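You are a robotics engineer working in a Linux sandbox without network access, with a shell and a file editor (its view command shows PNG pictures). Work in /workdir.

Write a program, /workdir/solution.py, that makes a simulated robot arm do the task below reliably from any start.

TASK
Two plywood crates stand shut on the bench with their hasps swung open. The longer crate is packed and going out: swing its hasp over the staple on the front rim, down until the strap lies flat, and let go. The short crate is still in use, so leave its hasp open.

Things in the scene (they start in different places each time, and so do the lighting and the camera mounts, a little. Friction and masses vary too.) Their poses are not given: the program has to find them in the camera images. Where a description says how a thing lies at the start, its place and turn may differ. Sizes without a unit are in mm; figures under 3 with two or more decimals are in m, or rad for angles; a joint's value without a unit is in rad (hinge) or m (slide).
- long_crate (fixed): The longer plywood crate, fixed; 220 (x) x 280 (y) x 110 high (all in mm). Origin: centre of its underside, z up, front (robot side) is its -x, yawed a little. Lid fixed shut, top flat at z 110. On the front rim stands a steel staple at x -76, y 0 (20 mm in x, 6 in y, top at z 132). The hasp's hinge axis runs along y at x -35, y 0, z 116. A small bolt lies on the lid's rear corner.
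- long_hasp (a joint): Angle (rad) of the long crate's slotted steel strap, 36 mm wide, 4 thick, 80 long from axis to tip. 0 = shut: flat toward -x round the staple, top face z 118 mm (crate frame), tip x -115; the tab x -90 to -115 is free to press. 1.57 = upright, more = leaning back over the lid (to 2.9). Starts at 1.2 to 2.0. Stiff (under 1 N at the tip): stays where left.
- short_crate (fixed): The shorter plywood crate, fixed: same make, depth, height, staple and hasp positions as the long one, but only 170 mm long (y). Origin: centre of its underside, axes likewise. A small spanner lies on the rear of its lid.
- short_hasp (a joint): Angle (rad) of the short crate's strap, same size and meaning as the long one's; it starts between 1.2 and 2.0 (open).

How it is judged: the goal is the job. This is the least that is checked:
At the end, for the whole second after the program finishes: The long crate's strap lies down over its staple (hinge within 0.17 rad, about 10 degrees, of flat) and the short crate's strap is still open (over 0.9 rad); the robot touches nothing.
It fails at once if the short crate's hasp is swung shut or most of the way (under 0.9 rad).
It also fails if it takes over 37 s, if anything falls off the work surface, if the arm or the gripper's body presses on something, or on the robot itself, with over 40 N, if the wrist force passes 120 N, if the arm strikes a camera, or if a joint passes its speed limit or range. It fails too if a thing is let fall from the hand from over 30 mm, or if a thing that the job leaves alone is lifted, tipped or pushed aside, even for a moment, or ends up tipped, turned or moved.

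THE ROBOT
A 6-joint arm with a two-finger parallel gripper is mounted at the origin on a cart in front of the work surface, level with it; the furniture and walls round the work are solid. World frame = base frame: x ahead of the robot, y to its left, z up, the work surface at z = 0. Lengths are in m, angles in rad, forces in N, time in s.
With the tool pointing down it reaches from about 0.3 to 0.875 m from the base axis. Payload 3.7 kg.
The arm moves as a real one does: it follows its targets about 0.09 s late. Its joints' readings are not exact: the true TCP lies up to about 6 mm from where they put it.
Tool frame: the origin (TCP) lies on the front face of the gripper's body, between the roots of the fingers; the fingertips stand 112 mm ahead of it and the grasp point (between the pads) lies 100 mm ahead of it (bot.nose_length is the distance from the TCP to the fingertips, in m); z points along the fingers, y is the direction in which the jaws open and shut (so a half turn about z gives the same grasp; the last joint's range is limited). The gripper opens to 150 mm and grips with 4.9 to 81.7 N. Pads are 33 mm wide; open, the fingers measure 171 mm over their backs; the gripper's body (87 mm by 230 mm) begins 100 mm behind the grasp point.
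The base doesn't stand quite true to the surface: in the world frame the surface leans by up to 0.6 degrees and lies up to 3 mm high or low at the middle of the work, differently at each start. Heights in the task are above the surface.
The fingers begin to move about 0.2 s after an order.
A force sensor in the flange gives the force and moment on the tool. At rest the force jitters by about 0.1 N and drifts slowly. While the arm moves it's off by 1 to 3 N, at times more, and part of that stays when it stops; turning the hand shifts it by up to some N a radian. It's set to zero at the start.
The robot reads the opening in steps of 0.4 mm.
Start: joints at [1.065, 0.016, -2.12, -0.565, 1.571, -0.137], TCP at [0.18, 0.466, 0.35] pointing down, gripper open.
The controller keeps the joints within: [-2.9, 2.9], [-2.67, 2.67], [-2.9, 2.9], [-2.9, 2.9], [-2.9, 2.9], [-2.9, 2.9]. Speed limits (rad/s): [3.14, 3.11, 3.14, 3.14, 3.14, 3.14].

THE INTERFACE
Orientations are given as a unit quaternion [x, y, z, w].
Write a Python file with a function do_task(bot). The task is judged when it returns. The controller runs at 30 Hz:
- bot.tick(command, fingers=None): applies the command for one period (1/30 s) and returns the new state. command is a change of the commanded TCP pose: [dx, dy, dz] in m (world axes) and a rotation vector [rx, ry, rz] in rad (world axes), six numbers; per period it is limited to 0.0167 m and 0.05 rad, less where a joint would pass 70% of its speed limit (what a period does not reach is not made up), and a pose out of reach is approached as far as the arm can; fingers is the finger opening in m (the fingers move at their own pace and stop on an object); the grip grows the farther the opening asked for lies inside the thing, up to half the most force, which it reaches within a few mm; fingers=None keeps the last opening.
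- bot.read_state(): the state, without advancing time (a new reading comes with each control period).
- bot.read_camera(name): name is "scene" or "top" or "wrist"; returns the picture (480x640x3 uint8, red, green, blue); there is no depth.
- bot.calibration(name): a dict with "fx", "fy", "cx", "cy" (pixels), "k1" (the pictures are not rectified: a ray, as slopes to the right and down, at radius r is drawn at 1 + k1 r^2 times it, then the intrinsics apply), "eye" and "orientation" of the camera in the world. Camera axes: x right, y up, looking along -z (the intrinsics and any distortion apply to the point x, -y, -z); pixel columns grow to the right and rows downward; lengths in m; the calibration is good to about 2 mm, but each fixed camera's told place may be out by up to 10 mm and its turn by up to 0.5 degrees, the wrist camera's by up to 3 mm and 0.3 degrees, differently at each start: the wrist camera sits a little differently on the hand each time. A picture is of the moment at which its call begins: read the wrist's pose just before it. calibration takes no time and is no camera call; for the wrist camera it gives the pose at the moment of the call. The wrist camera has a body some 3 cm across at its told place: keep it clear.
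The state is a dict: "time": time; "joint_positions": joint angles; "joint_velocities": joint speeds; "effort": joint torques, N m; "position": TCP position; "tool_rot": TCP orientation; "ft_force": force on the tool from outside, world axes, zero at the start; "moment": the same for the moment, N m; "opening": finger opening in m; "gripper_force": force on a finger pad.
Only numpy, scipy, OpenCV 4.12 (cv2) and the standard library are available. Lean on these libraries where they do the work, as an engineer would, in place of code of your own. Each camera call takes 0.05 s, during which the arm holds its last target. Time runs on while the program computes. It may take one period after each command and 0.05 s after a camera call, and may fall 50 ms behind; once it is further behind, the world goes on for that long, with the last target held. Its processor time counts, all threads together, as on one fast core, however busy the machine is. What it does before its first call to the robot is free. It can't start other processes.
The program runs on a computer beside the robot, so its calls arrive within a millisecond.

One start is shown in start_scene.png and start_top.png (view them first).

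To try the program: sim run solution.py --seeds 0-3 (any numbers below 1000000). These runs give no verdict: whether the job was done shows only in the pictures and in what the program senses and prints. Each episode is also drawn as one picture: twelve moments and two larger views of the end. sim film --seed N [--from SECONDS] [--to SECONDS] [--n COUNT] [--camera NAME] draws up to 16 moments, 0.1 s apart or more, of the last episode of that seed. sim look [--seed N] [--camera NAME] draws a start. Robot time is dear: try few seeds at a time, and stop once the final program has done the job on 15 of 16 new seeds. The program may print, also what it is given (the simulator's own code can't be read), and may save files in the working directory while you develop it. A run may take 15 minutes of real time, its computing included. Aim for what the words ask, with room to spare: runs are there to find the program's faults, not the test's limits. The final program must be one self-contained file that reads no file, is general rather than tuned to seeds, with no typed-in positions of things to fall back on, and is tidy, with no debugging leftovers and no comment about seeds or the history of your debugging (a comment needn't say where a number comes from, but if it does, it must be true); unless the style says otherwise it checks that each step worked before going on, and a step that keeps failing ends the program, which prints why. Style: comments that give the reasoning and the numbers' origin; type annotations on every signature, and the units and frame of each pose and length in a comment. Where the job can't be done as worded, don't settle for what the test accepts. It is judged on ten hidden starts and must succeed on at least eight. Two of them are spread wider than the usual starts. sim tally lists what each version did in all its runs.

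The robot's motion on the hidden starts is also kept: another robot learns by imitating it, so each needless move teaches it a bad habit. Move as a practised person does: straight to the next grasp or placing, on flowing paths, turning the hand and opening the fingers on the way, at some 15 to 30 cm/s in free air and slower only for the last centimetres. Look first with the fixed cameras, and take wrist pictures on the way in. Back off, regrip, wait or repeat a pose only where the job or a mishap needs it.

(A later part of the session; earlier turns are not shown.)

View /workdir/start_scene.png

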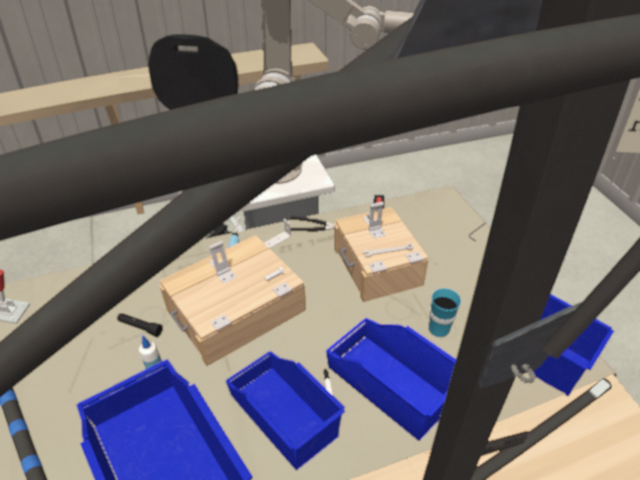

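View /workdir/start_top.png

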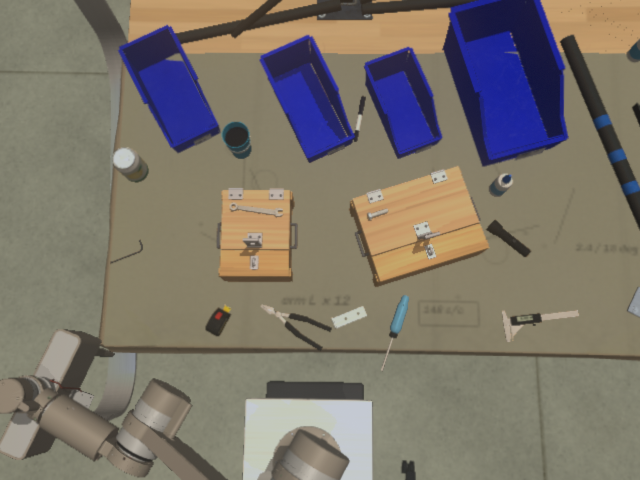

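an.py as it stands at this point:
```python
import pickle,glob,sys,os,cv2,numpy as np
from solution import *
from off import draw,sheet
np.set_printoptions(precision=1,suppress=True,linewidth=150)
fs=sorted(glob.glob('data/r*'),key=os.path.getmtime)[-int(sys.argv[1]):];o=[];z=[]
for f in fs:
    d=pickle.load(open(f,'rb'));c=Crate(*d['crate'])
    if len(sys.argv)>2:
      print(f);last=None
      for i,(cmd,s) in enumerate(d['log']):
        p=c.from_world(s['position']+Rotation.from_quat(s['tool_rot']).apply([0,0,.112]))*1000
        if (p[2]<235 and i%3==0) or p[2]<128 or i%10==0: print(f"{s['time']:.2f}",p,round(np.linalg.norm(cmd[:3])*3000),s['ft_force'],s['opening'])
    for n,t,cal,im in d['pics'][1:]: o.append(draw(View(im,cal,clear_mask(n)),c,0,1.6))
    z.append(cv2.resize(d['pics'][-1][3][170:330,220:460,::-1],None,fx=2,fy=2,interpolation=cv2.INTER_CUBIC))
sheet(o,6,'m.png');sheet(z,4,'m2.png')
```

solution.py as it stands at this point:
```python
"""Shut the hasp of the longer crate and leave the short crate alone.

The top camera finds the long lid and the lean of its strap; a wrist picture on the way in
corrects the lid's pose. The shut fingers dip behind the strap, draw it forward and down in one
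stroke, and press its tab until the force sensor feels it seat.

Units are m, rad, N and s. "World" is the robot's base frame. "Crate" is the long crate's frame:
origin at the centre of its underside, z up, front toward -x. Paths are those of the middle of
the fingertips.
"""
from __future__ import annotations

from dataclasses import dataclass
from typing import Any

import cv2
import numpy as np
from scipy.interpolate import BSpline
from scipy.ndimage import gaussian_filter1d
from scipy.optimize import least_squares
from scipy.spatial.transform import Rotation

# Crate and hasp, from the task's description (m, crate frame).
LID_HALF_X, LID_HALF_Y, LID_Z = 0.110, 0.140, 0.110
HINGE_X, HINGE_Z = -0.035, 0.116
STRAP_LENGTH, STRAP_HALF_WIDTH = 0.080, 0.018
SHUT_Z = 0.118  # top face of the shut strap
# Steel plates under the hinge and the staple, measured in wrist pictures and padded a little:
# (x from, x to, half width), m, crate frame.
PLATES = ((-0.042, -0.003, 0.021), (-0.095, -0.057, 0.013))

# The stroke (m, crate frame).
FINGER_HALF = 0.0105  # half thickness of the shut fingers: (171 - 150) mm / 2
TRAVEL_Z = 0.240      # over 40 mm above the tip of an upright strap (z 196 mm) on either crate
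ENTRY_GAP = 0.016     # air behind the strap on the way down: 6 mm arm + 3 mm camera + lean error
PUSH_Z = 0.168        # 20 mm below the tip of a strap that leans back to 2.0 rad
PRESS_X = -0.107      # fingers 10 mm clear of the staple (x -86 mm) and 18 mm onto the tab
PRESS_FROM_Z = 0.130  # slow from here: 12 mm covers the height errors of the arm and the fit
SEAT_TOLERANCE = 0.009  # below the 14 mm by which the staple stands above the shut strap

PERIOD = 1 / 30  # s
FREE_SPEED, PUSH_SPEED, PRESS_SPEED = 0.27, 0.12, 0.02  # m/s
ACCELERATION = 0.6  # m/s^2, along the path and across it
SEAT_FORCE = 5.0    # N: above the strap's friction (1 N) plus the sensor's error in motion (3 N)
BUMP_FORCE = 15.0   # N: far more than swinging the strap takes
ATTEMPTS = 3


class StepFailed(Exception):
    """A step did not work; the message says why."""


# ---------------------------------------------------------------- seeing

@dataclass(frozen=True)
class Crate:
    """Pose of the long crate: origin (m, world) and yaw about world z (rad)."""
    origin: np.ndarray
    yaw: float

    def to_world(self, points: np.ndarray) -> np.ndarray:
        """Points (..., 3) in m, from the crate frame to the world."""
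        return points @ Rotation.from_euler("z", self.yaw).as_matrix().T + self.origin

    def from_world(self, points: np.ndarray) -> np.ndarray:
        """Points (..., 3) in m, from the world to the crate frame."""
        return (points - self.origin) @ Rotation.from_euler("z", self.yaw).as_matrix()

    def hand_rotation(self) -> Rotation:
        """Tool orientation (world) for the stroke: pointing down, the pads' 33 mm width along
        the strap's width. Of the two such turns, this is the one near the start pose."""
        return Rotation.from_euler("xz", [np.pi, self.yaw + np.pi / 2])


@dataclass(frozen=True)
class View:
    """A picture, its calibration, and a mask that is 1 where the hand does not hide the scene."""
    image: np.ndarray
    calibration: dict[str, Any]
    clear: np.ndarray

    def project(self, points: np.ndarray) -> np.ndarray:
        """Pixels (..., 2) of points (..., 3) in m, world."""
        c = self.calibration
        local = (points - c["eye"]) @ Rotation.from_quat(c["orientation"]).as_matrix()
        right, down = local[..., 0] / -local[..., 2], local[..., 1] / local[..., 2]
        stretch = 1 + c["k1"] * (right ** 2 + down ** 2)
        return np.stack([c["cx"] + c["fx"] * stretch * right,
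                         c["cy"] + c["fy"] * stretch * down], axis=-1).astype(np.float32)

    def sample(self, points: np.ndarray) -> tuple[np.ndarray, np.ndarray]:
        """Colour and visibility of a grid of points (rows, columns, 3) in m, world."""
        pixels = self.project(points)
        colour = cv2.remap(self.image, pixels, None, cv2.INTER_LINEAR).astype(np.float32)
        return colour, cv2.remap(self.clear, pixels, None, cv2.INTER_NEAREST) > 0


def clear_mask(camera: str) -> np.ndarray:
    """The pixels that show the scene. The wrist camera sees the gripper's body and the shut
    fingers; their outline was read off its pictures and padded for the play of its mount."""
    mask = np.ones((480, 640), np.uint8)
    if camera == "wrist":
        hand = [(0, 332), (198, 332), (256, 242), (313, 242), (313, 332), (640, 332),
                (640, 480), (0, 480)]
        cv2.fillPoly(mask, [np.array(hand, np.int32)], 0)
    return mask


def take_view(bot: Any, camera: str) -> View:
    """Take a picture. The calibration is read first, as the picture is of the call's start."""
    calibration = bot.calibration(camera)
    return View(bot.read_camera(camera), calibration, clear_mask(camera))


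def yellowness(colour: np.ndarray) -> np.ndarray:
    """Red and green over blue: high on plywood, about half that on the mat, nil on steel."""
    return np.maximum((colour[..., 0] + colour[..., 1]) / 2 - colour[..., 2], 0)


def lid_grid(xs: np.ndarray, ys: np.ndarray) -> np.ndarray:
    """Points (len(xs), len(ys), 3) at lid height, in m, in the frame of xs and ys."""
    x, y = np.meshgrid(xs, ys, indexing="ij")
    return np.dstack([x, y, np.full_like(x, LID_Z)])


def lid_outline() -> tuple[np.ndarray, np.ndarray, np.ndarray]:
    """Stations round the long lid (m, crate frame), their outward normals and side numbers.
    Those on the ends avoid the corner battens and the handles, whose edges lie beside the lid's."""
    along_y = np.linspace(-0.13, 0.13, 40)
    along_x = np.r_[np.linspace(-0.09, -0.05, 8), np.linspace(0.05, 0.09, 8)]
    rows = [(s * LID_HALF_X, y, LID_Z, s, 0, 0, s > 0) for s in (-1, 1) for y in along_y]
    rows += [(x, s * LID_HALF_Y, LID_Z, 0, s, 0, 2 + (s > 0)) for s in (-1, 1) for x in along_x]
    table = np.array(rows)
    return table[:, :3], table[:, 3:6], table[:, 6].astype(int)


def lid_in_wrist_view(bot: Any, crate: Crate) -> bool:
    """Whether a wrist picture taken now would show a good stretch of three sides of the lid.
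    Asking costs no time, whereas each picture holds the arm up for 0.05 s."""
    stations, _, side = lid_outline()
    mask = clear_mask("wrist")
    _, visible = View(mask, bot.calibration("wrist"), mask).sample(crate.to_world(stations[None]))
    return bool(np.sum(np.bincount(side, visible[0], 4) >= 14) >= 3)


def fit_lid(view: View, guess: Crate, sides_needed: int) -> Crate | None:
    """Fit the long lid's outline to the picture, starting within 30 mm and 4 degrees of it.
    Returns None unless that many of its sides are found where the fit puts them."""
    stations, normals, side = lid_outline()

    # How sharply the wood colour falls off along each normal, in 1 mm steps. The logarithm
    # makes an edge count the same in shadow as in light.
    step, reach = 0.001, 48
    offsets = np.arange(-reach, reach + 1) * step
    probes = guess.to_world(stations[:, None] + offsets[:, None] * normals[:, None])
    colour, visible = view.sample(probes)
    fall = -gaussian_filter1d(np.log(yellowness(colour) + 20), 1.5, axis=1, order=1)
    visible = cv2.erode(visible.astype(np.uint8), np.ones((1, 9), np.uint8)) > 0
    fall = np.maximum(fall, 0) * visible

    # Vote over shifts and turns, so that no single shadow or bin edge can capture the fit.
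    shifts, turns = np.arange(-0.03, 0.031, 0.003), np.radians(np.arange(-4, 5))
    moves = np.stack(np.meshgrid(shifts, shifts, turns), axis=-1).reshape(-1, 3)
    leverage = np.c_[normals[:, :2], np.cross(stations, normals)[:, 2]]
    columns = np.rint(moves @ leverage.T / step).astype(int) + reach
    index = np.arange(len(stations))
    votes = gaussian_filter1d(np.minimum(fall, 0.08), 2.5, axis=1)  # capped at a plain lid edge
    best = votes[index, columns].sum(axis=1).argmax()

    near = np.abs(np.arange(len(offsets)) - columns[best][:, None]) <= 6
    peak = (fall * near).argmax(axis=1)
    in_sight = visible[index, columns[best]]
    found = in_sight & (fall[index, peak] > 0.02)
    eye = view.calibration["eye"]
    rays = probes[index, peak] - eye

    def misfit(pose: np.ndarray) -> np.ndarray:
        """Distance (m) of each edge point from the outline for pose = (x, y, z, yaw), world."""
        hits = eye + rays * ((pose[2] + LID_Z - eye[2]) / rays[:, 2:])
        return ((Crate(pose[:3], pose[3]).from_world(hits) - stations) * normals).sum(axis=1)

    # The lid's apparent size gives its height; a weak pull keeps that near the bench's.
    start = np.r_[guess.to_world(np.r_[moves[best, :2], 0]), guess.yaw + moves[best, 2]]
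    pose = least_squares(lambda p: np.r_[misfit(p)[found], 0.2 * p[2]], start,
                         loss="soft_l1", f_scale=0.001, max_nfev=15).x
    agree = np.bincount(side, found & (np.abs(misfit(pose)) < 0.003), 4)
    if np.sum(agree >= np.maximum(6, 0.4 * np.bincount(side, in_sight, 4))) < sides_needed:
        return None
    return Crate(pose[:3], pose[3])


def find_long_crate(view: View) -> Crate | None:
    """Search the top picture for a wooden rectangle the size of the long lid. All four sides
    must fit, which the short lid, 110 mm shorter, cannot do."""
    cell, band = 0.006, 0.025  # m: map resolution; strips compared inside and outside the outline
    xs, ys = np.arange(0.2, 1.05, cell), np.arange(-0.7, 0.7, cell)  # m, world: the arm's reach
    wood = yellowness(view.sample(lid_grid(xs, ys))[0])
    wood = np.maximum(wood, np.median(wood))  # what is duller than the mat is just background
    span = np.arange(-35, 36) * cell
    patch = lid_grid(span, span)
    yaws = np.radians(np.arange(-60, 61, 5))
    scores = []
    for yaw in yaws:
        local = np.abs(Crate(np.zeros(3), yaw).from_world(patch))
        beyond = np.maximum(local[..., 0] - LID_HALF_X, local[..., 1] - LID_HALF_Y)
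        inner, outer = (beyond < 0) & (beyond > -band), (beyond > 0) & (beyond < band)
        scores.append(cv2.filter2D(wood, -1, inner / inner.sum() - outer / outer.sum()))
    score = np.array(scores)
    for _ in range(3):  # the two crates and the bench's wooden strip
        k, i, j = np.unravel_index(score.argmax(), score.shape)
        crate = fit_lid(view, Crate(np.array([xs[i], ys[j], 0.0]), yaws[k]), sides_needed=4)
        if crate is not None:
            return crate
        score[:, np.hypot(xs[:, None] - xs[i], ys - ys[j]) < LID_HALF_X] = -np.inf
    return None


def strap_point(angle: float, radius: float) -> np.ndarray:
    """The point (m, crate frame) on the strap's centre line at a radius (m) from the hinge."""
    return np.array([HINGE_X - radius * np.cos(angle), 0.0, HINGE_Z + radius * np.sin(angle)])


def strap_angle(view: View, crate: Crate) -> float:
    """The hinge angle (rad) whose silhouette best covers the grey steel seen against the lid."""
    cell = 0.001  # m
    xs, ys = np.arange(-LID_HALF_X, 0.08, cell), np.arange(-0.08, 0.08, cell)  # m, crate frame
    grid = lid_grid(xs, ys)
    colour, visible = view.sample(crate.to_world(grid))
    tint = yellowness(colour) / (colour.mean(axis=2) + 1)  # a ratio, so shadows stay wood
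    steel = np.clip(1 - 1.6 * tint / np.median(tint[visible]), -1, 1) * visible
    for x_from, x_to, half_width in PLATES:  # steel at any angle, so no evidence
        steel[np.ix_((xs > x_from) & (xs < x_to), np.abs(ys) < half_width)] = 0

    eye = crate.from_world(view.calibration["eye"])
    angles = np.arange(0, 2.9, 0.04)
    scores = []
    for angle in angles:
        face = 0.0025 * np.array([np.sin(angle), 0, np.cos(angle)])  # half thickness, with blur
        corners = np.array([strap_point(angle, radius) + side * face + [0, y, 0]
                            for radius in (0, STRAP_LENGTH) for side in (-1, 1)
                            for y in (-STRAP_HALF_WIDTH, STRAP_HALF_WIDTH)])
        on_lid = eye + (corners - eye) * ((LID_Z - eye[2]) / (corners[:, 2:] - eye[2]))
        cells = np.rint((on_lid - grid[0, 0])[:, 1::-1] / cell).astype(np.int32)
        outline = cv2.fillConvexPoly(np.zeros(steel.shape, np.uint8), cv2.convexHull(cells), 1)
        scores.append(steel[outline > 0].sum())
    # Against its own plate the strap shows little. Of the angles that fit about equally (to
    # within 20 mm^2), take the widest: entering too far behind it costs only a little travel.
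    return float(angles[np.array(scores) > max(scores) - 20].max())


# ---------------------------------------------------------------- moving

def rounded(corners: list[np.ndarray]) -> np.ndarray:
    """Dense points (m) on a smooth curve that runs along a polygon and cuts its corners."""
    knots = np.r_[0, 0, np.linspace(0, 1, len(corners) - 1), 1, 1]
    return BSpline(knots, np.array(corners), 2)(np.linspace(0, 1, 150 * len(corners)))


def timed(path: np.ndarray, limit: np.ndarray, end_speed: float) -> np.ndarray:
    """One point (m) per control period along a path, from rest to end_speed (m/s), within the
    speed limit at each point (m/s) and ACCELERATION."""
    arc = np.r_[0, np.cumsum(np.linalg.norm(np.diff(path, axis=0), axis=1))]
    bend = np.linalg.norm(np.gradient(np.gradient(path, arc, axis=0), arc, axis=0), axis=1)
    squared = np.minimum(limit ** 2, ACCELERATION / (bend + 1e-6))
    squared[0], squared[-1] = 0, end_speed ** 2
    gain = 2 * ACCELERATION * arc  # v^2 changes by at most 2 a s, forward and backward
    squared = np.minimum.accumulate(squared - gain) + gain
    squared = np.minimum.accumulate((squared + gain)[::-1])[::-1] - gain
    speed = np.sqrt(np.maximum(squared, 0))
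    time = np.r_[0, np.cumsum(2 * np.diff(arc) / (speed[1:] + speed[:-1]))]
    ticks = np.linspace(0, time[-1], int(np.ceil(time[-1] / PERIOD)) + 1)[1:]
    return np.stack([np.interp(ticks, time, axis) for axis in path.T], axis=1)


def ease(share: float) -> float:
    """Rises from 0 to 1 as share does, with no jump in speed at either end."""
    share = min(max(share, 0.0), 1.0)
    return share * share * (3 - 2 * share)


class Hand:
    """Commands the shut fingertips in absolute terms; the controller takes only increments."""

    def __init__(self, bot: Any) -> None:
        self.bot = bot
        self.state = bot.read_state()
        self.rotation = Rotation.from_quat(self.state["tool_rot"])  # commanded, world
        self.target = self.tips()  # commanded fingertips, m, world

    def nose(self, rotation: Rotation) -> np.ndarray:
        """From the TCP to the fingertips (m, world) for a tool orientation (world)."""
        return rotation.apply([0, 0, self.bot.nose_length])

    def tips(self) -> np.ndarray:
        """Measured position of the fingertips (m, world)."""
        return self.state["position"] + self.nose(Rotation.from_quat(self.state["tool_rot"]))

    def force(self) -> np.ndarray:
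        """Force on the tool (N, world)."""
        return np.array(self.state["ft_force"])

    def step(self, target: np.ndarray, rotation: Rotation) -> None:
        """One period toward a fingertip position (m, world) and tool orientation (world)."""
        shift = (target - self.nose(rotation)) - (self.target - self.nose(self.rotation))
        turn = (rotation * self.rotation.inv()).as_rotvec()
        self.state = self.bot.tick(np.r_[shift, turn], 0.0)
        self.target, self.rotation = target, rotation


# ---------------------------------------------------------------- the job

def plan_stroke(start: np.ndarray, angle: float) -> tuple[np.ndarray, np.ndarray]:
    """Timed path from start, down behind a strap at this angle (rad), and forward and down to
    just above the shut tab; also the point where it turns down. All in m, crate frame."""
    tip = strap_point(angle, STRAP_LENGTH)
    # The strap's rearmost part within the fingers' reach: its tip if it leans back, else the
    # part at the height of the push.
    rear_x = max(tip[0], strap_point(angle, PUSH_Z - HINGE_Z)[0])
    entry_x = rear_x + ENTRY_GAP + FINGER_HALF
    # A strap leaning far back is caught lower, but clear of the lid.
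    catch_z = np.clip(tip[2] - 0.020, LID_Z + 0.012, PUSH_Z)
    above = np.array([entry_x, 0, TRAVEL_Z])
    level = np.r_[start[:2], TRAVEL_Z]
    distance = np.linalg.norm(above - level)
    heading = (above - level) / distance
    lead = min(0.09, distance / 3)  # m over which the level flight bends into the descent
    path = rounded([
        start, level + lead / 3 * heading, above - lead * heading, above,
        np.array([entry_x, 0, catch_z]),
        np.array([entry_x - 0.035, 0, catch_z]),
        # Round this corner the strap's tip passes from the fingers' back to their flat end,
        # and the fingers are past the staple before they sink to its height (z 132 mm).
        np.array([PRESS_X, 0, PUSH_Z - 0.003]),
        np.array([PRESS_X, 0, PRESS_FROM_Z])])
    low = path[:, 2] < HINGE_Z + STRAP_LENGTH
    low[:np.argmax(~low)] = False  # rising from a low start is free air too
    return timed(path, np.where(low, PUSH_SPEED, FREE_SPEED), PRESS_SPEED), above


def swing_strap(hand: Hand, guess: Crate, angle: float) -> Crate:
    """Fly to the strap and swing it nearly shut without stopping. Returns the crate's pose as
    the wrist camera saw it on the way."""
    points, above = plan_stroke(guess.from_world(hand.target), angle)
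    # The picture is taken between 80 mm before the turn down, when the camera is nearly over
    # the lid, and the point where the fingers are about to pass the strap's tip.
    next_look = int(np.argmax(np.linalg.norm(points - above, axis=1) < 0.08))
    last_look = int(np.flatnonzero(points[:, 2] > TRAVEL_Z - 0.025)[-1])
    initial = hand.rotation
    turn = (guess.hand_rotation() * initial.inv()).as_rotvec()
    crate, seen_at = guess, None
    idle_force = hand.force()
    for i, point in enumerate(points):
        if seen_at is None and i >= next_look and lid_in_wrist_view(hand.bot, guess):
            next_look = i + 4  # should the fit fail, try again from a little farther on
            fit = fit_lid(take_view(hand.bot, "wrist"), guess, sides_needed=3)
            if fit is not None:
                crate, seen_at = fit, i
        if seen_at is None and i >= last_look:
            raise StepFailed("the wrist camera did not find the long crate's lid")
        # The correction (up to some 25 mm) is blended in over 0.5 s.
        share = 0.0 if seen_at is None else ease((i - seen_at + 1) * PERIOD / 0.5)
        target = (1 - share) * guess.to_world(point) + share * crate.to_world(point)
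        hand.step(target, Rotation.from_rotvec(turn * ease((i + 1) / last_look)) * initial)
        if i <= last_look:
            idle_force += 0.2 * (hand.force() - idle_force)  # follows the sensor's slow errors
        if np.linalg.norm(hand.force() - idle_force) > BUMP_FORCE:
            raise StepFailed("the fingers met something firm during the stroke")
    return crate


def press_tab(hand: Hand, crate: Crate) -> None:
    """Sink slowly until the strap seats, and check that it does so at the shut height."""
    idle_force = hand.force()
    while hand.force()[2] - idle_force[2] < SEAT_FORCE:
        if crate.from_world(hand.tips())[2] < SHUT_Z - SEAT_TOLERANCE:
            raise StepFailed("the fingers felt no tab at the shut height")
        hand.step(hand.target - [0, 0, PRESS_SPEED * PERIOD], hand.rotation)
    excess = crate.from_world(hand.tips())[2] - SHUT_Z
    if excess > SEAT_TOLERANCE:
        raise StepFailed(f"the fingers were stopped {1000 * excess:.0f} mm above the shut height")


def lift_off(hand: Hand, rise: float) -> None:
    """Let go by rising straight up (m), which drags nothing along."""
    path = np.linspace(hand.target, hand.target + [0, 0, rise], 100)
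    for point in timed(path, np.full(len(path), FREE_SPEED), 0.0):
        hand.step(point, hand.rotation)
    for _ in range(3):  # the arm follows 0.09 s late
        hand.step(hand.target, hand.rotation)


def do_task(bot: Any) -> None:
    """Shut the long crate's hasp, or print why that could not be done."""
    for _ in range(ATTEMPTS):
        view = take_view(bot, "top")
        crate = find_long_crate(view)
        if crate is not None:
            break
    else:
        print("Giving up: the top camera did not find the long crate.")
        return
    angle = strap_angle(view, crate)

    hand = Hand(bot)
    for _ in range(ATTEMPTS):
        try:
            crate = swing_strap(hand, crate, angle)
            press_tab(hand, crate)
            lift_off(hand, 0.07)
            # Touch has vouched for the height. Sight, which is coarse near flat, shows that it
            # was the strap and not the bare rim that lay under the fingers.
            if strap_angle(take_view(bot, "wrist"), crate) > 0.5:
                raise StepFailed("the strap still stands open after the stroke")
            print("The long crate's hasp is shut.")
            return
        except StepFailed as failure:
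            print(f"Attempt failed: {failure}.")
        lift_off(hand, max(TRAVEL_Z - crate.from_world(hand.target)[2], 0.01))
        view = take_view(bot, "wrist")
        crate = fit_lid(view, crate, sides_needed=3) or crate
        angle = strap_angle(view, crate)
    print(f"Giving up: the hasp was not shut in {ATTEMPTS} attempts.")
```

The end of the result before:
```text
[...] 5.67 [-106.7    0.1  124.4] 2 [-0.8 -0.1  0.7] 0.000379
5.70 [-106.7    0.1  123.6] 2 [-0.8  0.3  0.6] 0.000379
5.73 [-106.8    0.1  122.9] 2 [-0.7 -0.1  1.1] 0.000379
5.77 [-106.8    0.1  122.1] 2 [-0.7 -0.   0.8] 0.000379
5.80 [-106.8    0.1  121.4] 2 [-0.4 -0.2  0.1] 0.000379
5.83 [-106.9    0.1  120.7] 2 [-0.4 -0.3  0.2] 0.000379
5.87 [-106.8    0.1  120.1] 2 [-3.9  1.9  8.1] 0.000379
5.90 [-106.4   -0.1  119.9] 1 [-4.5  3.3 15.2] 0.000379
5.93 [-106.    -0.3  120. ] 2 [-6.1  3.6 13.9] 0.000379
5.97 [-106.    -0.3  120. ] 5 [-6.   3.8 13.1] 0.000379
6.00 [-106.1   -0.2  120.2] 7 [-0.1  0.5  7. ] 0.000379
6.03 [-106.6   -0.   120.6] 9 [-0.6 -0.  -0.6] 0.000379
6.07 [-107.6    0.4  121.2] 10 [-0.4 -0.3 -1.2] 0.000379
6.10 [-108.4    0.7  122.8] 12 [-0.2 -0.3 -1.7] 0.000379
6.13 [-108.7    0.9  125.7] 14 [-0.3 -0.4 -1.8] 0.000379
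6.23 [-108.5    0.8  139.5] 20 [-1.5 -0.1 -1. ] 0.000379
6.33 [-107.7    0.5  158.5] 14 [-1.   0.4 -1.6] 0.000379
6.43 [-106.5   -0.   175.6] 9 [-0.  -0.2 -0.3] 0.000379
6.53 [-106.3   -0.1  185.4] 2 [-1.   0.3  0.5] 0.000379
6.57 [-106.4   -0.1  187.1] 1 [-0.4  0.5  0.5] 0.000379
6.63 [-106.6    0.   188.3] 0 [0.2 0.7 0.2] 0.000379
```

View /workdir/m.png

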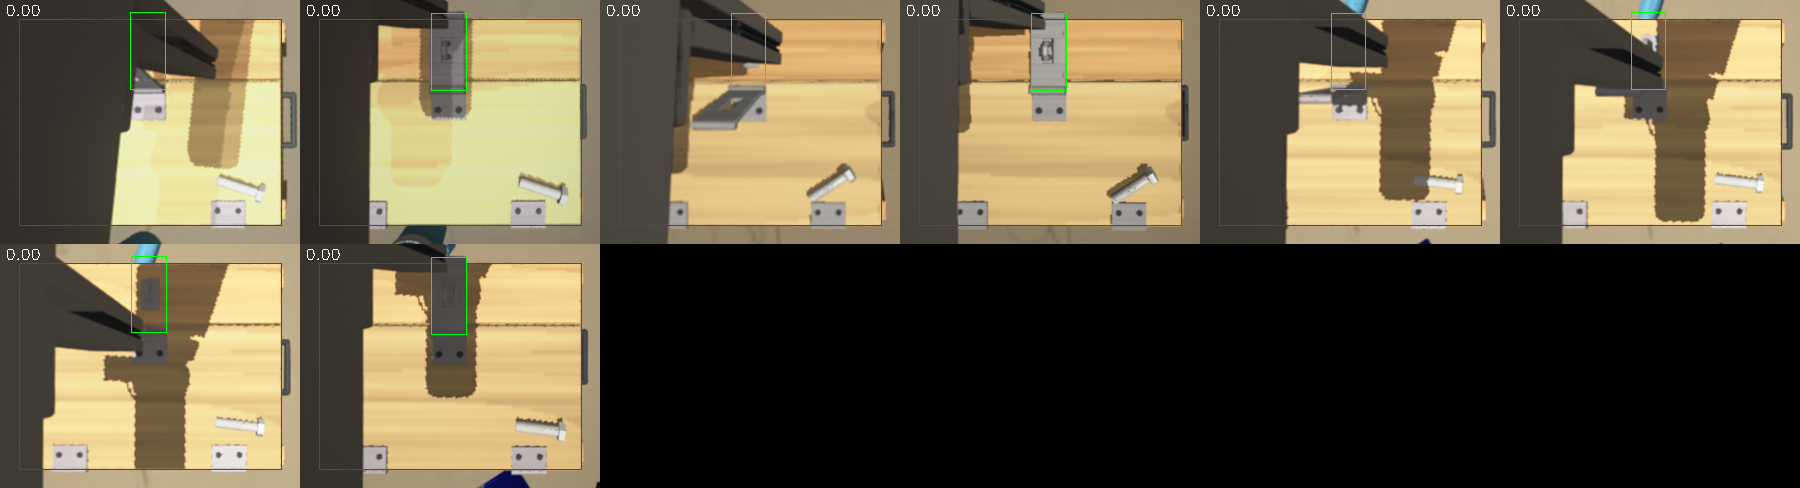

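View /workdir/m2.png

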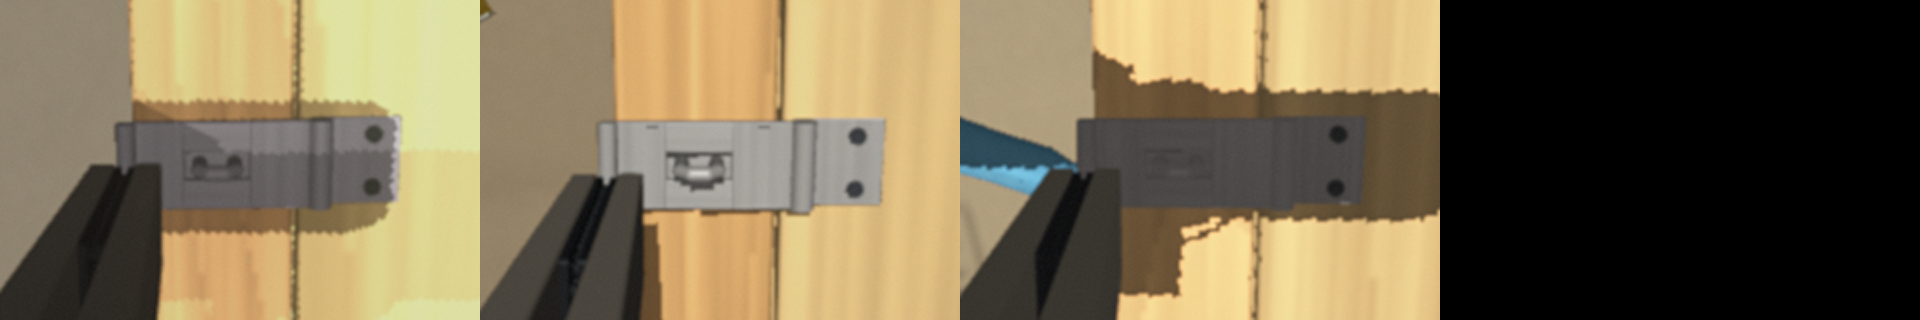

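```bash
cd /workdir; python3 - <<'E'
s=open('solution.py').read()
a=s.index("    # How sharply the wood"); b=s.index("    # Vote over")
s=s[:a]+'''    # How sharply the wood colour falls off along each normal, in 1 mm steps. Wood in the hand's
    # shadow is no yellower than the lit mat, but its tint is still deeper, so either cue counts.
    # The gain on the tint makes the two about equally strong.
    step, reach = 0.001, 48
    offsets = np.arange(-reach, reach + 1) * step
    probes = guess.to_world(stations[:, None] + offsets[:, None] * normals[:, None])
    colour, visible = view.sample(probes)
    cues = np.stack([np.log(yellowness(colour) + 20), 2 * tint(colour)])
    fall = -gaussian_filter1d(cues, 1.5, axis=2, order=1).min(axis=0)
    visible = cv2.erode(visible.astype(np.uint8), np.ones((1, 9), np.uint8)) > 0
    fall = np.maximum(fall, 0) * visible

'''+s[b:]
s=s.replace('''def lid_grid''','''def tint(colour: np.ndarray) -> np.ndarray:
    """Yellowness as a share of brightness, which shadows change little."""
    return yellowness(colour) / (colour.mean(axis=-1) + 1)


def lid_grid''')
s=s.replace('''    tint = yellowness(colour) / (colour.mean(axis=2) + 1)  # a ratio, so shadows stay wood
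    steel = np.clip(1 - 1.6 * tint / np.median(tint[visible]), -1, 1) * visible
''','''    shade = tint(colour)
    steel = np.clip(1 - 1.6 * shade / np.median(shade[visible]), -1, 1) * visible  # wood: -0.6
''')
open('solution.py','w').write(s)
E
python3 off.py | cut -c1-130; cat > off2.py <<'E'
import pickle,glob,numpy as np
from solution import *
np.set_printoptions(precision=1,suppress=True,linewidth=150)
rng=np.random.default_rng(0)
for f in sorted(glob.glob('data/r*')):
    d=pickle.load(open(f,'rb'));c=Crate(*d['crate']);print(f)
    for n,t,cal,im in d['pics'][1:-1]:
        r=[fit_lid(View(im,cal,clear_mask(n)),Crate(c.origin+rng.uniform(-1,1,3)*[.024,.024,.012],c.yaw+rng.uniform(-.03,.03)),3) for _ in range(12)]
        e=np.array([c.from_world(x.to_world(np.array([-.1,0,0])))-[-.1,0,0] for x in r if x])*1000
        print('  ',len(e),e.min(0) if len(e) else '',e.max(0) if len(e) else '')
    F=[]
    for cmd,s in d['log']:
        p=c.from_world(s['position']+Rotation.from_quat(s['tool_rot']).apply([0,0,.112]))*1000
        if 150<p[2]<170 and p[0]<-60 and len(F)<14 and abs(p[1])<5: F.append((round(p[0]),*(Crate(np.zeros(3),c.yaw).from_world(s['ft_force'])).round(1).tolist()))
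    print(F)
E
python3 off2.py
```

```text
top Crate(origin=array([0.5533, 0.1991, 0.0099]), yaw=np.float64(-0.053223672991446196)) 1.96 0.15648655899999997
   [-0.1422  0.0912  0.3614] Crate(origin=array([0.5515, 0.2028, 0.005 ]), yaw=np.float64(-0.05258035323723946)) 0 0.044
   [-0.0912  0.0593  0.3656] Crate(origin=array([0.5522, 0.198 , 0.0039]), yaw=np.float64(-0.04926711257875437)) 1.96 0.034
   [-0.0439  0.0297  0.3693] Crate(origin=array([0.5525, 0.1979, 0.0035]), yaw=np.float64(-0.05106689072756716)) 1.96 0.046
   [0.0018 0.0013 0.3728] Crate(origin=array([0.5525, 0.1982, 0.0026]), yaw=np.float64(-0.04778304505408912)) 2.04 0.046
   [0.0334 0.0028 0.3207] Crate(origin=array([0.5525, 0.1976, 0.0022]), yaw=np.float64(-0.047283054872576155)) 1.96 0.034
   [-0.0998 -0.0044  0.3229] Crate(origin=array([0.5517, 0.1981, 0.0049]), yaw=np.float64(-0.053008612914005646)) 1.92 0.046
top Crate(origin=array([ 0.6019, -0.2719,  0.0036]), yaw=np.float64(-0.19154057011667397)) 1.72 0.3196139680000001
   [-0.2049  0.2391  0.3672] None 0 0.046
   [-0.1311  0.1547  0.3722] Crate(origin=array([ 0.6122, -0.2461,  0.0046]), yaw=np.float64(-0.1981649047883745)) 0 0.034
   [-0.0632  0.0767  0.3759] Crate(origin=array([ 0.6095, -0.2636,  0.0016]), yaw=np.float64(-0.1892562649850995)) 1.68 0.033
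   [0.0023 0.0025 0.3787] Crate(origin=array([ 0.6087, -0.2638,  0.001 ]), yaw=np.float64(-0.18954410414784828)) 1.68 0.033
   [0.0347 0.0019 0.3272] Crate(origin=array([ 0.6084, -0.2637,  0.0007]), yaw=np.float64(-0.18898157208149427)) 1.68 0.045
   [-0.099   0.0049  0.3289] Crate(origin=array([ 0.6087, -0.2644,  0.0035]), yaw=np.float64(-0.19101475601526594)) 1.68 0.033
top Crate(origin=array([ 0.6085,  0.1594, -0.0048]), yaw=np.float64(0.49163086513349047)) 1.72 0.28143695199999996
   [-0.0885  0.1759  0.3762] None 0 0.033
   [-0.0581  0.114   0.3805] None 0 0.033
   [-0.0301  0.0567  0.3844] Crate(origin=array([0.6214, 0.1631, 0.003 ]), yaw=np.float64(0.5044562600030449)) 1.52 0.032
   [-0.0026  0.0024  0.3875] Crate(origin=array([0.6211, 0.1625, 0.0029]), yaw=np.float64(0.5046135986841429)) 1.28 0.032
   [0.0294 0.0023 0.336 ] Crate(origin=array([0.621 , 0.1624, 0.0022]), yaw=np.float64(0.5054028792311293)) 1.28 0.032
   [-0.1043  0.0032  0.3377] Crate(origin=array([0.621 , 0.1624, 0.0036]), yaw=np.float64(0.505319291338078)) 1.28 0.033
top Crate(origin=array([ 0.6234, -0.2937,  0.0084]), yaw=np.float64(-0.05972638101159231)) 1.72 0.26800926599999997
   [-0.184   0.2694  0.3624] None 0 0.032
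   [-0.1197  0.1729  0.3674] Crate(origin=array([ 0.6328, -0.2821,  0.0138]), yaw=np.float64(-0.0633716212983616)) 0 0.031
   [-0.0607  0.0836  0.3712] Crate(origin=array([ 0.6325, -0.2843,  0.0078]), yaw=np.float64(-0.06111233613595377)) 1.72 0.032
   [-0.0037 -0.0015  0.374 ] Crate(origin=array([ 0.6315, -0.2847,  0.006 ]), yaw=np.float64(-0.06284436581989387)) 2.0 0.032
   [0.0287 0.0007 0.3223] Crate(origin=array([ 0.6314, -0.2846,  0.0059]), yaw=np.float64(-0.06305216747517495)) 1.68 0.031
   [-0.1047 -0.007   0.324 ] Crate(origin=array([ 0.6318, -0.2851,  0.0078]), yaw=np.float64(-0.05870154105499923)) 1.72 0.032
data/r0.553_0.199.pkl
   12 [-1.5 -0.7 -1.6] [0.6 1.2 3.5]
[(-63, 1.5, 0.6, 0.1), (-66, 1.0, 1.0, 0.2), (-70, 0.5, 0.5, 0.6), (-74, 1.2, 0.4, 0.6), (-78, 2.3, 0.9, 0.6), (-82, 1.8, 1.3, -0.1), (-85, 5.8, 0.6, -3.4), (-89, 1.4, 0.8, 2.8), (-92, -0.3, -0.6, 1.2), (-96, -0.0, 0.2, 0.7), (-99, -0.1, -0.1, 0.8), (-101, -0.6, 1.2, 1.0), (-108, -0.0, 0.1, -0.9), (-108, -0.5, 0.5, -0.6)]
data/r0.602_-0.272.pkl
   12 [-0.5  0.1 -1.2] [0.9 2.1 2.1]
   12 [-0.6  0.1 -1.2] [0.4 0.9 1.7]
   12 [-0.8  0.  -2.6] [0.7 1.  0.9]
[(-60, 1.1, 0.4, 0.4), (-64, 1.1, 0.4, -0.9), (-68, 0.0, 0.0, -0.8), (-72, 0.6, 0.3, -1.5), (-76, 0.3, 0.9, -0.9), (-80, 1.7, 0.8, -1.9), (-83, -0.6, 5.1, -2.0), (-87, -1.3, -0.7, -2.1), (-91, -0.4, 0.0, -0.1), (-94, 0.0, -0.2, 0.1), (-97, 0.3, 0.1, -0.3), (-100, 0.9, -0.4, 0.6), (-102, -0.4, -0.9, 0.4), (-108, -1.0, 0.3, -0.7)]
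data/r0.609_0.159.pkl
   12 [-1.1 -1.9 -2.9] [1.6 1.  2. ]
[(-60, 4.6, -3.8, 0.2), (-64, 4.5, -4.7, -0.1), (-68, 3.9, -3.9, -0.6), (-72, 3.7, -3.3, 0.1), (-76, 3.7, -3.1, 0.6), (-80, 4.0, -4.1, 0.9), (-83, 5.3, -3.2, 0.0), (-87, 8.8, -3.3, -3.9), (-90, 0.7, -1.9, -0.1), (-94, 1.9, -3.5, 0.9), (-97, 3.1, -3.9, 1.4), (-100, 2.5, -3.1, 0.5), (-102, 2.4, -3.8, 1.4), (-108, 3.4, -3.5, 0.8)]
```

```bash
cd /workdir; python3 - <<'E'
import pickle,glob
print([max(s['gripper_force'] for c,s in pickle.load(open(f,'rb'))['log']) for f in glob.glob('data/r*')])
s=open('solution.py').read()
def r(a,b):
    global s
    assert a in s,a
    s=s.replace(a,b)
r("SHUT_Z = 0.118  # top face of the shut strap\n","SHUT_Z = 0.118  # top face of the shut strap\n")
r("""PRESS_FROM_Z = 0.130  # slow from here: 12 mm covers the height errors of the arm and the fit
SEAT_TOLERANCE = 0.009  # below the 14 mm by which the staple stands above the shut strap
""","""SEAT_Z = SHUT_Z + 0.003  # the fingers rest on the strap's rolled tip (measured by touch)
SEAT_TOLERANCE = 0.008   # height error allowed: less than the 11 mm up to the staple's top
PRESS_FROM_Z = SEAT_Z + SEAT_TOLERANCE + 0.001  # slow from just above the highest seat
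""")
r("0.27, 0.12, 0.02  # m/s\n","0.27, 0.12, 0.015  # m/s\nRELEASE_SPEED = 0.09  # m/s: the arm lags, so only a brisk start stops the pressure from growing\n")
r("BUMP_FORCE = 15.0   # N: far more than swinging the strap takes","BUMP_FORCE = 20.0   # N: well above the 6 N or so felt as the rolled tip passes the fingers' edge")
r("limit: np.ndarray, end_speed: float)","limit: np.ndarray, start_speed: float, end_speed: float)")
r('''from rest to end_speed (m/s), within the
    speed limit at each point (m/s) and ACCELERATION."""''','''from start_speed to end_speed, within the
    speed limit at each point (all m/s) and ACCELERATION."""''')
r("= 0, end_speed ** 2","= start_speed ** 2, end_speed ** 2")
r("FREE_SPEED), PRESS_SPEED), above","FREE_SPEED), 0.0, PRESS_SPEED), above")
r("FREE_SPEED), 0.0):","FREE_SPEED), RELEASE_SPEED, 0.0):")
r("[2] < SHUT_Z - SEAT","[2] < SEAT_Z - SEAT"); r("[2] - SHUT_Z","[2] - SEAT_Z")
r("between 80 mm before","between 60 mm before"); r("axis=1) < 0.08))","axis=1) < 0.06))")
open('solution.py','w').write(s)
E
cat solution.py wrap.txt > t.py; sim run t.py --seeds 20-23 | grep -v drawn; python3 an.py 4
```

View /workdir/m2.png

```text
[7.692704200744629, 14.603575766086578, 12.305327653884888]
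seed 20: ran (8.05 s)
  peaks (forces smoothed over 0.04 s; joint_speed as a share of its limit): {'wrist_N': 11.39, 'joint_speed': 0.26}
  printed:
    fit (array([ 0.6234, -0.2937,  0.0084]), np.float64(-0.06))
    angle 1.72
    fit (array([ 0.6321, -0.2845,  0.0074]), np.float64(-0.065))
    seat [-107.    -0.2  120.7] cmd [-107.   -0.  119.] [-6.2  0.9  7.6]
    angle 0.04
    The long crate's hasp is shut.
    pics [0.0, 3.32, 6.7]
seed 21: ran (6.35 s)
  peaks (forces smoothed over 0.04 s; joint_speed as a share of its limit): {'wrist_N': 9.36, 'joint_speed': 0.2}
  printed:
    fit (array([0.6147, 0.2449, 0.0089]), np.float64(-0.222))
    angle 1.64
    fit (array([0.612 , 0.2394, 0.0027]), np.float64(-0.214))
    seat [-106.8    0.8  123.7] cmd [-107.    -0.   121.5] [-1.2  0.8  5.2]
    angle 0.08
    The long crate's hasp is shut.
    pics [0.0, 1.85, 5.0]
seed 22: ran (7.45 s)
  peaks (forces smoothed over 0.04 s; joint_speed as a share of its limit): {'wrist_N': 8.57, 'joint_speed': 0.31}
  printed:
    fit (array([ 0.5765, -0.2347,  0.0064]), np.float64(0.232))
    angle 1.6
    fit (array([ 5.874e-01, -2.305e-01,  3.000e-04]), np.float64(0.24))
    seat [-1.067e+02 -1.000e-01  1.248e+02] cmd [-107.    -0.   122.5] [-0.2 -1.2  5.4]
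    angle 0.24
    The long crate's hasp is shut.
    pics [0.0, 3.02, 6.1]
seed 23: ran (6.55 s)
  peaks (forces smoothed over 0.04 s; joint_speed as a share of its limit): {'wrist_N': 16.6, 'joint_speed': 0.24}
  printed:
    fit (array([0.5724, 0.1262, 0.0012]), np.float64(-0.307))
    angle 1.24
    fit (array([0.5766, 0.1339, 0.0076]), np.float64(-0.298))
    seat [-106.8    0.7  119.1] cmd [-107.   -0.  117.] [-7.4  1.  11.2]
    angle 0.04
    The long crate's hasp is shut.
    pics [0.0, 1.88, 5.2]
4 run
```

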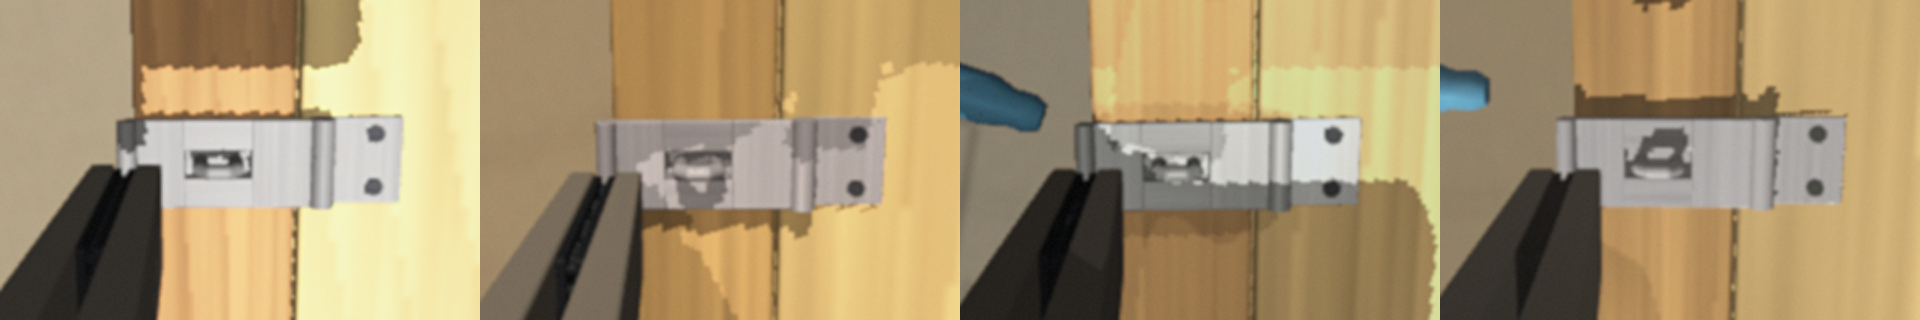

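```bash
cd /workdir; python3 - <<'E'
s=open('solution.py').read()
def r(a,b):
    global s
    assert a in s,a
    s=s.replace(a,b)
r("SHUT_Z + 0.003","SHUT_Z + 0.004"); r("less than the 11 mm","less than the 10 mm")
r("SEAT_FORCE = 5.0 ","SEAT_FORCE = 6.0 ")
r("""    catch_z = np.clip(tip[2] - 0.020, LID_Z + 0.012, PUSH_Z)
""","""    catch_z = np.clip(tip[2] - 0.020, LID_Z + 0.012, PUSH_Z) if angle > np.pi / 2 else PUSH_Z
""")
open('solution.py','w').write(s)
E
(cat solution.py wrap.txt; cat <<'E'
_s2=strap_angle;_n=[0]
def strap_angle(v,c):
    _n[0]+=1; a=_s2(v,c)
    return 1.3 if _n[0]==1 else a
_p2=press_tab;_m=[0]
def press_tab(h,c):
    _p2(h,c); _m[0]+=1
    if _n[0]>1 and _m[0]<=2 and not hasattr(h,'inj'):
        h.inj=1; raise StepFailed('injected')
E
) > tf.py; sim run tf.py --seeds 2; python3 an.py 1; sim film --seed 2 --from 2 --to 16 --n 16 --camera wrist
```

```text
seed 2: ran (14.68 s)
  peaks (forces smoothed over 0.04 s; joint_speed as a share of its limit): {'wrist_N': 15.2, 'joint_speed': 0.33}
  printed:
    fit (array([0.5533, 0.1991, 0.0099]), np.float64(-0.053))
    angle 1.96
    fit (array([0.5522, 0.1978, 0.0036]), np.float64(-0.053))
    Attempt failed: the fingers felt no tab at the shut height.
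    fit (array([0.5522, 0.1981, 0.0044]), np.float64(-0.054))
    angle 1.96
    fit (array([0.5526, 0.198 , 0.0035]), np.float64(-0.049))
    seat [-106.7    0.6  122.5] cmd [-107.    -0.   120.5] [-5.1 -0.5  9.2]
    Attempt failed: injected.
    fit (array([0.5522, 0.1981, 0.0042]), np.float64(-0.054))
    angle 0.16
    fit (array([0.5523, 0.1979, 0.0039]), np.float64(-0.051))
    seat [-106.7    0.6  122.1] cmd [-107.   -0.  120.] [-5.5 -1.2  9.4]
    angle 0.12
    The long crate's hasp is shut.
    pics [0.0, 1.68, 5.63, 6.15, 9.97, 10.02, 13.33]
seed 2 drawn, picture: /workdir/pics/film_14_2.png
1 run
picture: /workdir/pics/part_0_2.png
```

View /workdir/pics/part_0_2.png

```bash
cd /workdir; sed -n 20,52p solution.py; sed -n '/^def plan_stroke/,$p' solution.py; awk 'length>100' solution.py
```

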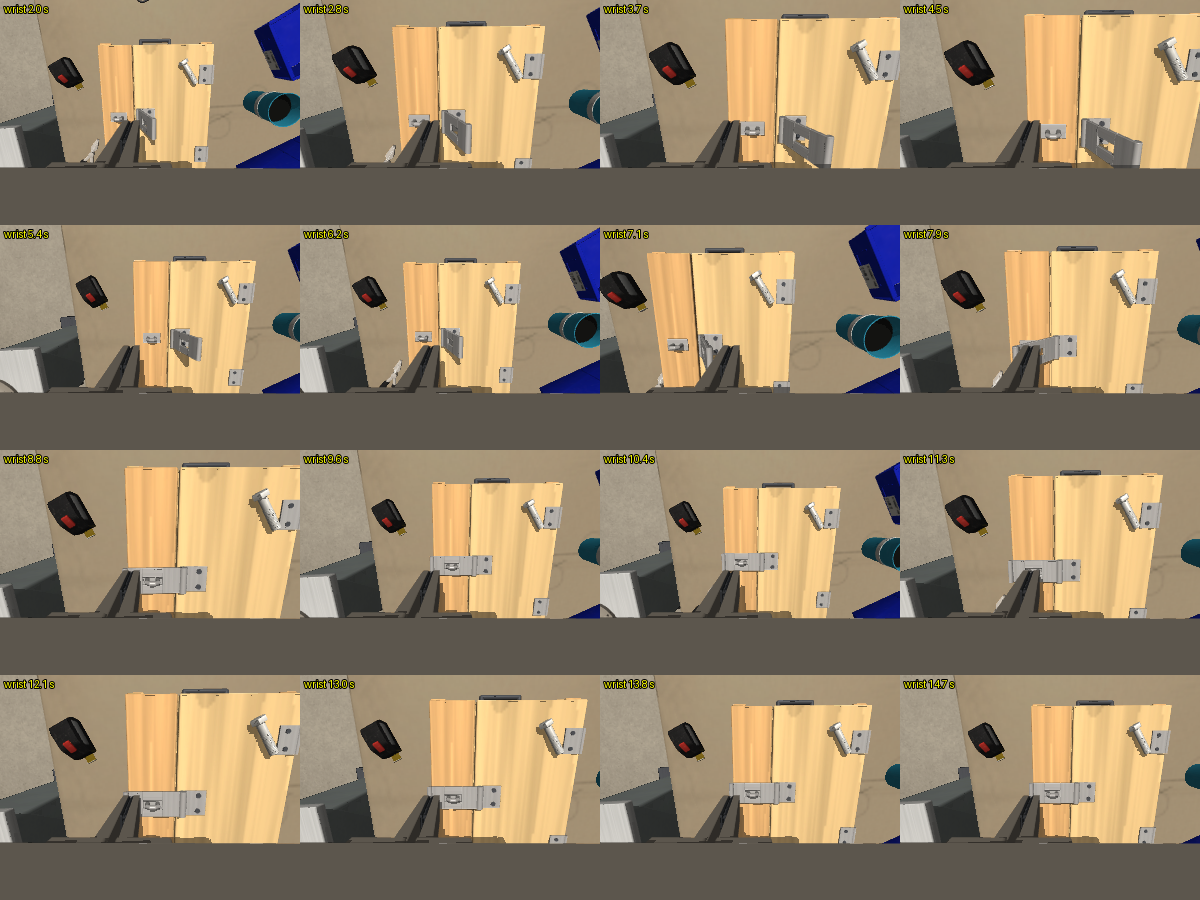

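```text
from scipy.optimize import least_squares
from scipy.spatial.transform import Rotation

# Crate and hasp, from the task's description (m, crate frame).
LID_HALF_X, LID_HALF_Y, LID_Z = 0.110, 0.140, 0.110
HINGE_X, HINGE_Z = -0.035, 0.116
STRAP_LENGTH, STRAP_HALF_WIDTH = 0.080, 0.018
SHUT_Z = 0.118  # top face of the shut strap
# Steel plates under the hinge and the staple, measured in wrist pictures and padded a little:
# (x from, x to, half width), m, crate frame.
PLATES = ((-0.042, -0.003, 0.021), (-0.095, -0.057, 0.013))

# The stroke (m, crate frame).
FINGER_HALF = 0.0105  # half thickness of the shut fingers: (171 - 150) mm / 2
TRAVEL_Z = 0.240      # over 40 mm above the tip of an upright strap (z 196 mm) on either crate
ENTRY_GAP = 0.016     # air behind the strap on the way down: 6 mm arm + 3 mm camera + lean error
PUSH_Z = 0.168        # 20 mm below the tip of a strap that leans back to 2.0 rad
PRESS_X = -0.107      # fingers 10 mm clear of the staple (x -86 mm) and 18 mm onto the tab
SEAT_Z = SHUT_Z + 0.004  # the fingers rest on the strap's rolled tip (measured by touch)
SEAT_TOLERANCE = 0.008   # height error allowed: less than the 10 mm up to the staple's top
PRESS_FROM_Z = SEAT_Z + SEAT_TOLERANCE + 0.001  # slow from just above the highest seat

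PERIOD = 1 / 30  # s
FREE_SPEED, PUSH_SPEED, PRESS_SPEED = 0.27, 0.12, 0.015  # m/s
RELEASE_SPEED = 0.09  # m/s: the arm lags, so only a brisk start stops the pressure from growing
ACCELERATION = 0.6  # m/s^2, along the path and across it
SEAT_FORCE = 6.0    # N: above the strap's friction (1 N) plus the sensor's error in motion (3 N)
BUMP_FORCE = 20.0   # N: well above the 6 N or so felt as the rolled tip passes the fingers' edge
ATTEMPTS = 3


class StepFailed(Exception):
    """A step did not work; the message says why."""
def plan_stroke(start: np.ndarray, angle: float) -> tuple[np.ndarray, np.ndarray]:
    """Timed path from start, down behind a strap at this angle (rad), and forward and down to
    just above the shut tab; also the point where it turns down. All in m, crate frame."""
    tip = strap_point(angle, STRAP_LENGTH)
    # The strap's rearmost part within the fingers' reach: its tip if it leans back, else the
    # part at the height of the push.
    rear_x = max(tip[0], strap_point(angle, PUSH_Z - HINGE_Z)[0])
    entry_x = rear_x + ENTRY_GAP + FINGER_HALF
    # A strap leaning far back is caught lower, but clear of the lid.
    catch_z = np.clip(tip[2] - 0.020, LID_Z + 0.012, PUSH_Z) if angle > np.pi / 2 else PUSH_Z
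    above = np.array([entry_x, 0, TRAVEL_Z])
    level = np.r_[start[:2], TRAVEL_Z]
    distance = np.linalg.norm(above - level)
    heading = (above - level) / distance
    lead = min(0.09, distance / 3)  # m over which the level flight bends into the descent
    path = rounded([
        start, level + lead / 3 * heading, above - lead * heading, above,
        np.array([entry_x, 0, catch_z]),
        np.array([entry_x - 0.035, 0, catch_z]),
        # Round this corner the strap's tip passes from the fingers' back to their flat end,
        # and the fingers are past the staple before they sink to its height (z 132 mm).
        np.array([PRESS_X, 0, PUSH_Z - 0.003]),
        np.array([PRESS_X, 0, PRESS_FROM_Z])])
    low = path[:, 2] < HINGE_Z + STRAP_LENGTH
    low[:np.argmax(~low)] = False  # rising from a low start is free air too
    return timed(path, np.where(low, PUSH_SPEED, FREE_SPEED), 0.0, PRESS_SPEED), above


def swing_strap(hand: Hand, guess: Crate, angle: float) -> Crate:
    """Fly to the strap and swing it nearly shut without stopping. Returns the crate's pose as
    the wrist camera saw it on the way."""
    points, above = plan_stroke(guess.from_world(hand.target), angle)
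    # The picture is taken between 60 mm before the turn down, when the camera is nearly over
    # the lid, and the point where the fingers are about to pass the strap's tip.
    next_look = int(np.argmax(np.linalg.norm(points - above, axis=1) < 0.06))
    last_look = int(np.flatnonzero(points[:, 2] > TRAVEL_Z - 0.025)[-1])
    initial = hand.rotation
    turn = (guess.hand_rotation() * initial.inv()).as_rotvec()
    crate, seen_at = guess, None
    idle_force = hand.force()
    for i, point in enumerate(points):
        if seen_at is None and i >= next_look and lid_in_wrist_view(hand.bot, guess):
            next_look = i + 4  # should the fit fail, try again from a little farther on
            fit = fit_lid(take_view(hand.bot, "wrist"), guess, sides_needed=3)
            if fit is not None:
                crate, seen_at = fit, i
        if seen_at is None and i >= last_look:
            raise StepFailed("the wrist camera did not find the long crate's lid")
        # The correction (up to some 25 mm) is blended in over 0.5 s.
        share = 0.0 if seen_at is None else ease((i - seen_at + 1) * PERIOD / 0.5)
        target = (1 - share) * guess.to_world(point) + share * crate.to_world(point)
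        hand.step(target, Rotation.from_rotvec(turn * ease((i + 1) / last_look)) * initial)
        if i <= last_look:
            idle_force += 0.2 * (hand.force() - idle_force)  # follows the sensor's slow errors
        if np.linalg.norm(hand.force() - idle_force) > BUMP_FORCE:
            raise StepFailed("the fingers met something firm during the stroke")
    return crate


def press_tab(hand: Hand, crate: Crate) -> None:
    """Sink slowly until the strap seats, and check that it does so at the shut height."""
    idle_force = hand.force()
    while hand.force()[2] - idle_force[2] < SEAT_FORCE:
        if crate.from_world(hand.tips())[2] < SEAT_Z - SEAT_TOLERANCE:
            raise StepFailed("the fingers felt no tab at the shut height")
        hand.step(hand.target - [0, 0, PRESS_SPEED * PERIOD], hand.rotation)
    excess = crate.from_world(hand.tips())[2] - SEAT_Z
    if excess > SEAT_TOLERANCE:
        raise StepFailed(f"the fingers were stopped {1000 * excess:.0f} mm above the shut height")


def lift_off(hand: Hand, rise: float) -> None:
    """Let go by rising straight up (m), which drags nothing along."""
    path = np.linspace(hand.target, hand.target + [0, 0, rise], 100)
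    for point in timed(path, np.full(len(path), FREE_SPEED), RELEASE_SPEED, 0.0):
        hand.step(point, hand.rotation)
    for _ in range(3):  # the arm follows 0.09 s late
        hand.step(hand.target, hand.rotation)


def do_task(bot: Any) -> None:
    """Shut the long crate's hasp, or print why that could not be done."""
    for _ in range(ATTEMPTS):
        view = take_view(bot, "top")
        crate = find_long_crate(view)
        if crate is not None:
            break
    else:
        print("Giving up: the top camera did not find the long crate.")
        return
    angle = strap_angle(view, crate)

    hand = Hand(bot)
    for _ in range(ATTEMPTS):
        try:
            crate = swing_strap(hand, crate, angle)
            press_tab(hand, crate)
            lift_off(hand, 0.07)
            # Touch has vouched for the height. Sight, which is coarse near flat, shows that it
            # was the strap and not the bare rim that lay under the fingers.
            if strap_angle(take_view(bot, "wrist"), crate) > 0.5:
                raise StepFailed("the strap still stands open after the stroke")
            print("The long crate's hasp is shut.")
            return
        except StepFailed as failure:
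            print(f"Attempt failed: {failure}.")
        lift_off(hand, max(TRAVEL_Z - crate.from_world(hand.target)[2], 0.01))
        view = take_view(bot, "wrist")
        crate = fit_lid(view, crate, sides_needed=3) or crate
        angle = strap_angle(view, crate)
    print(f"Giving up: the hasp was not shut in {ATTEMPTS} attempts.")
```

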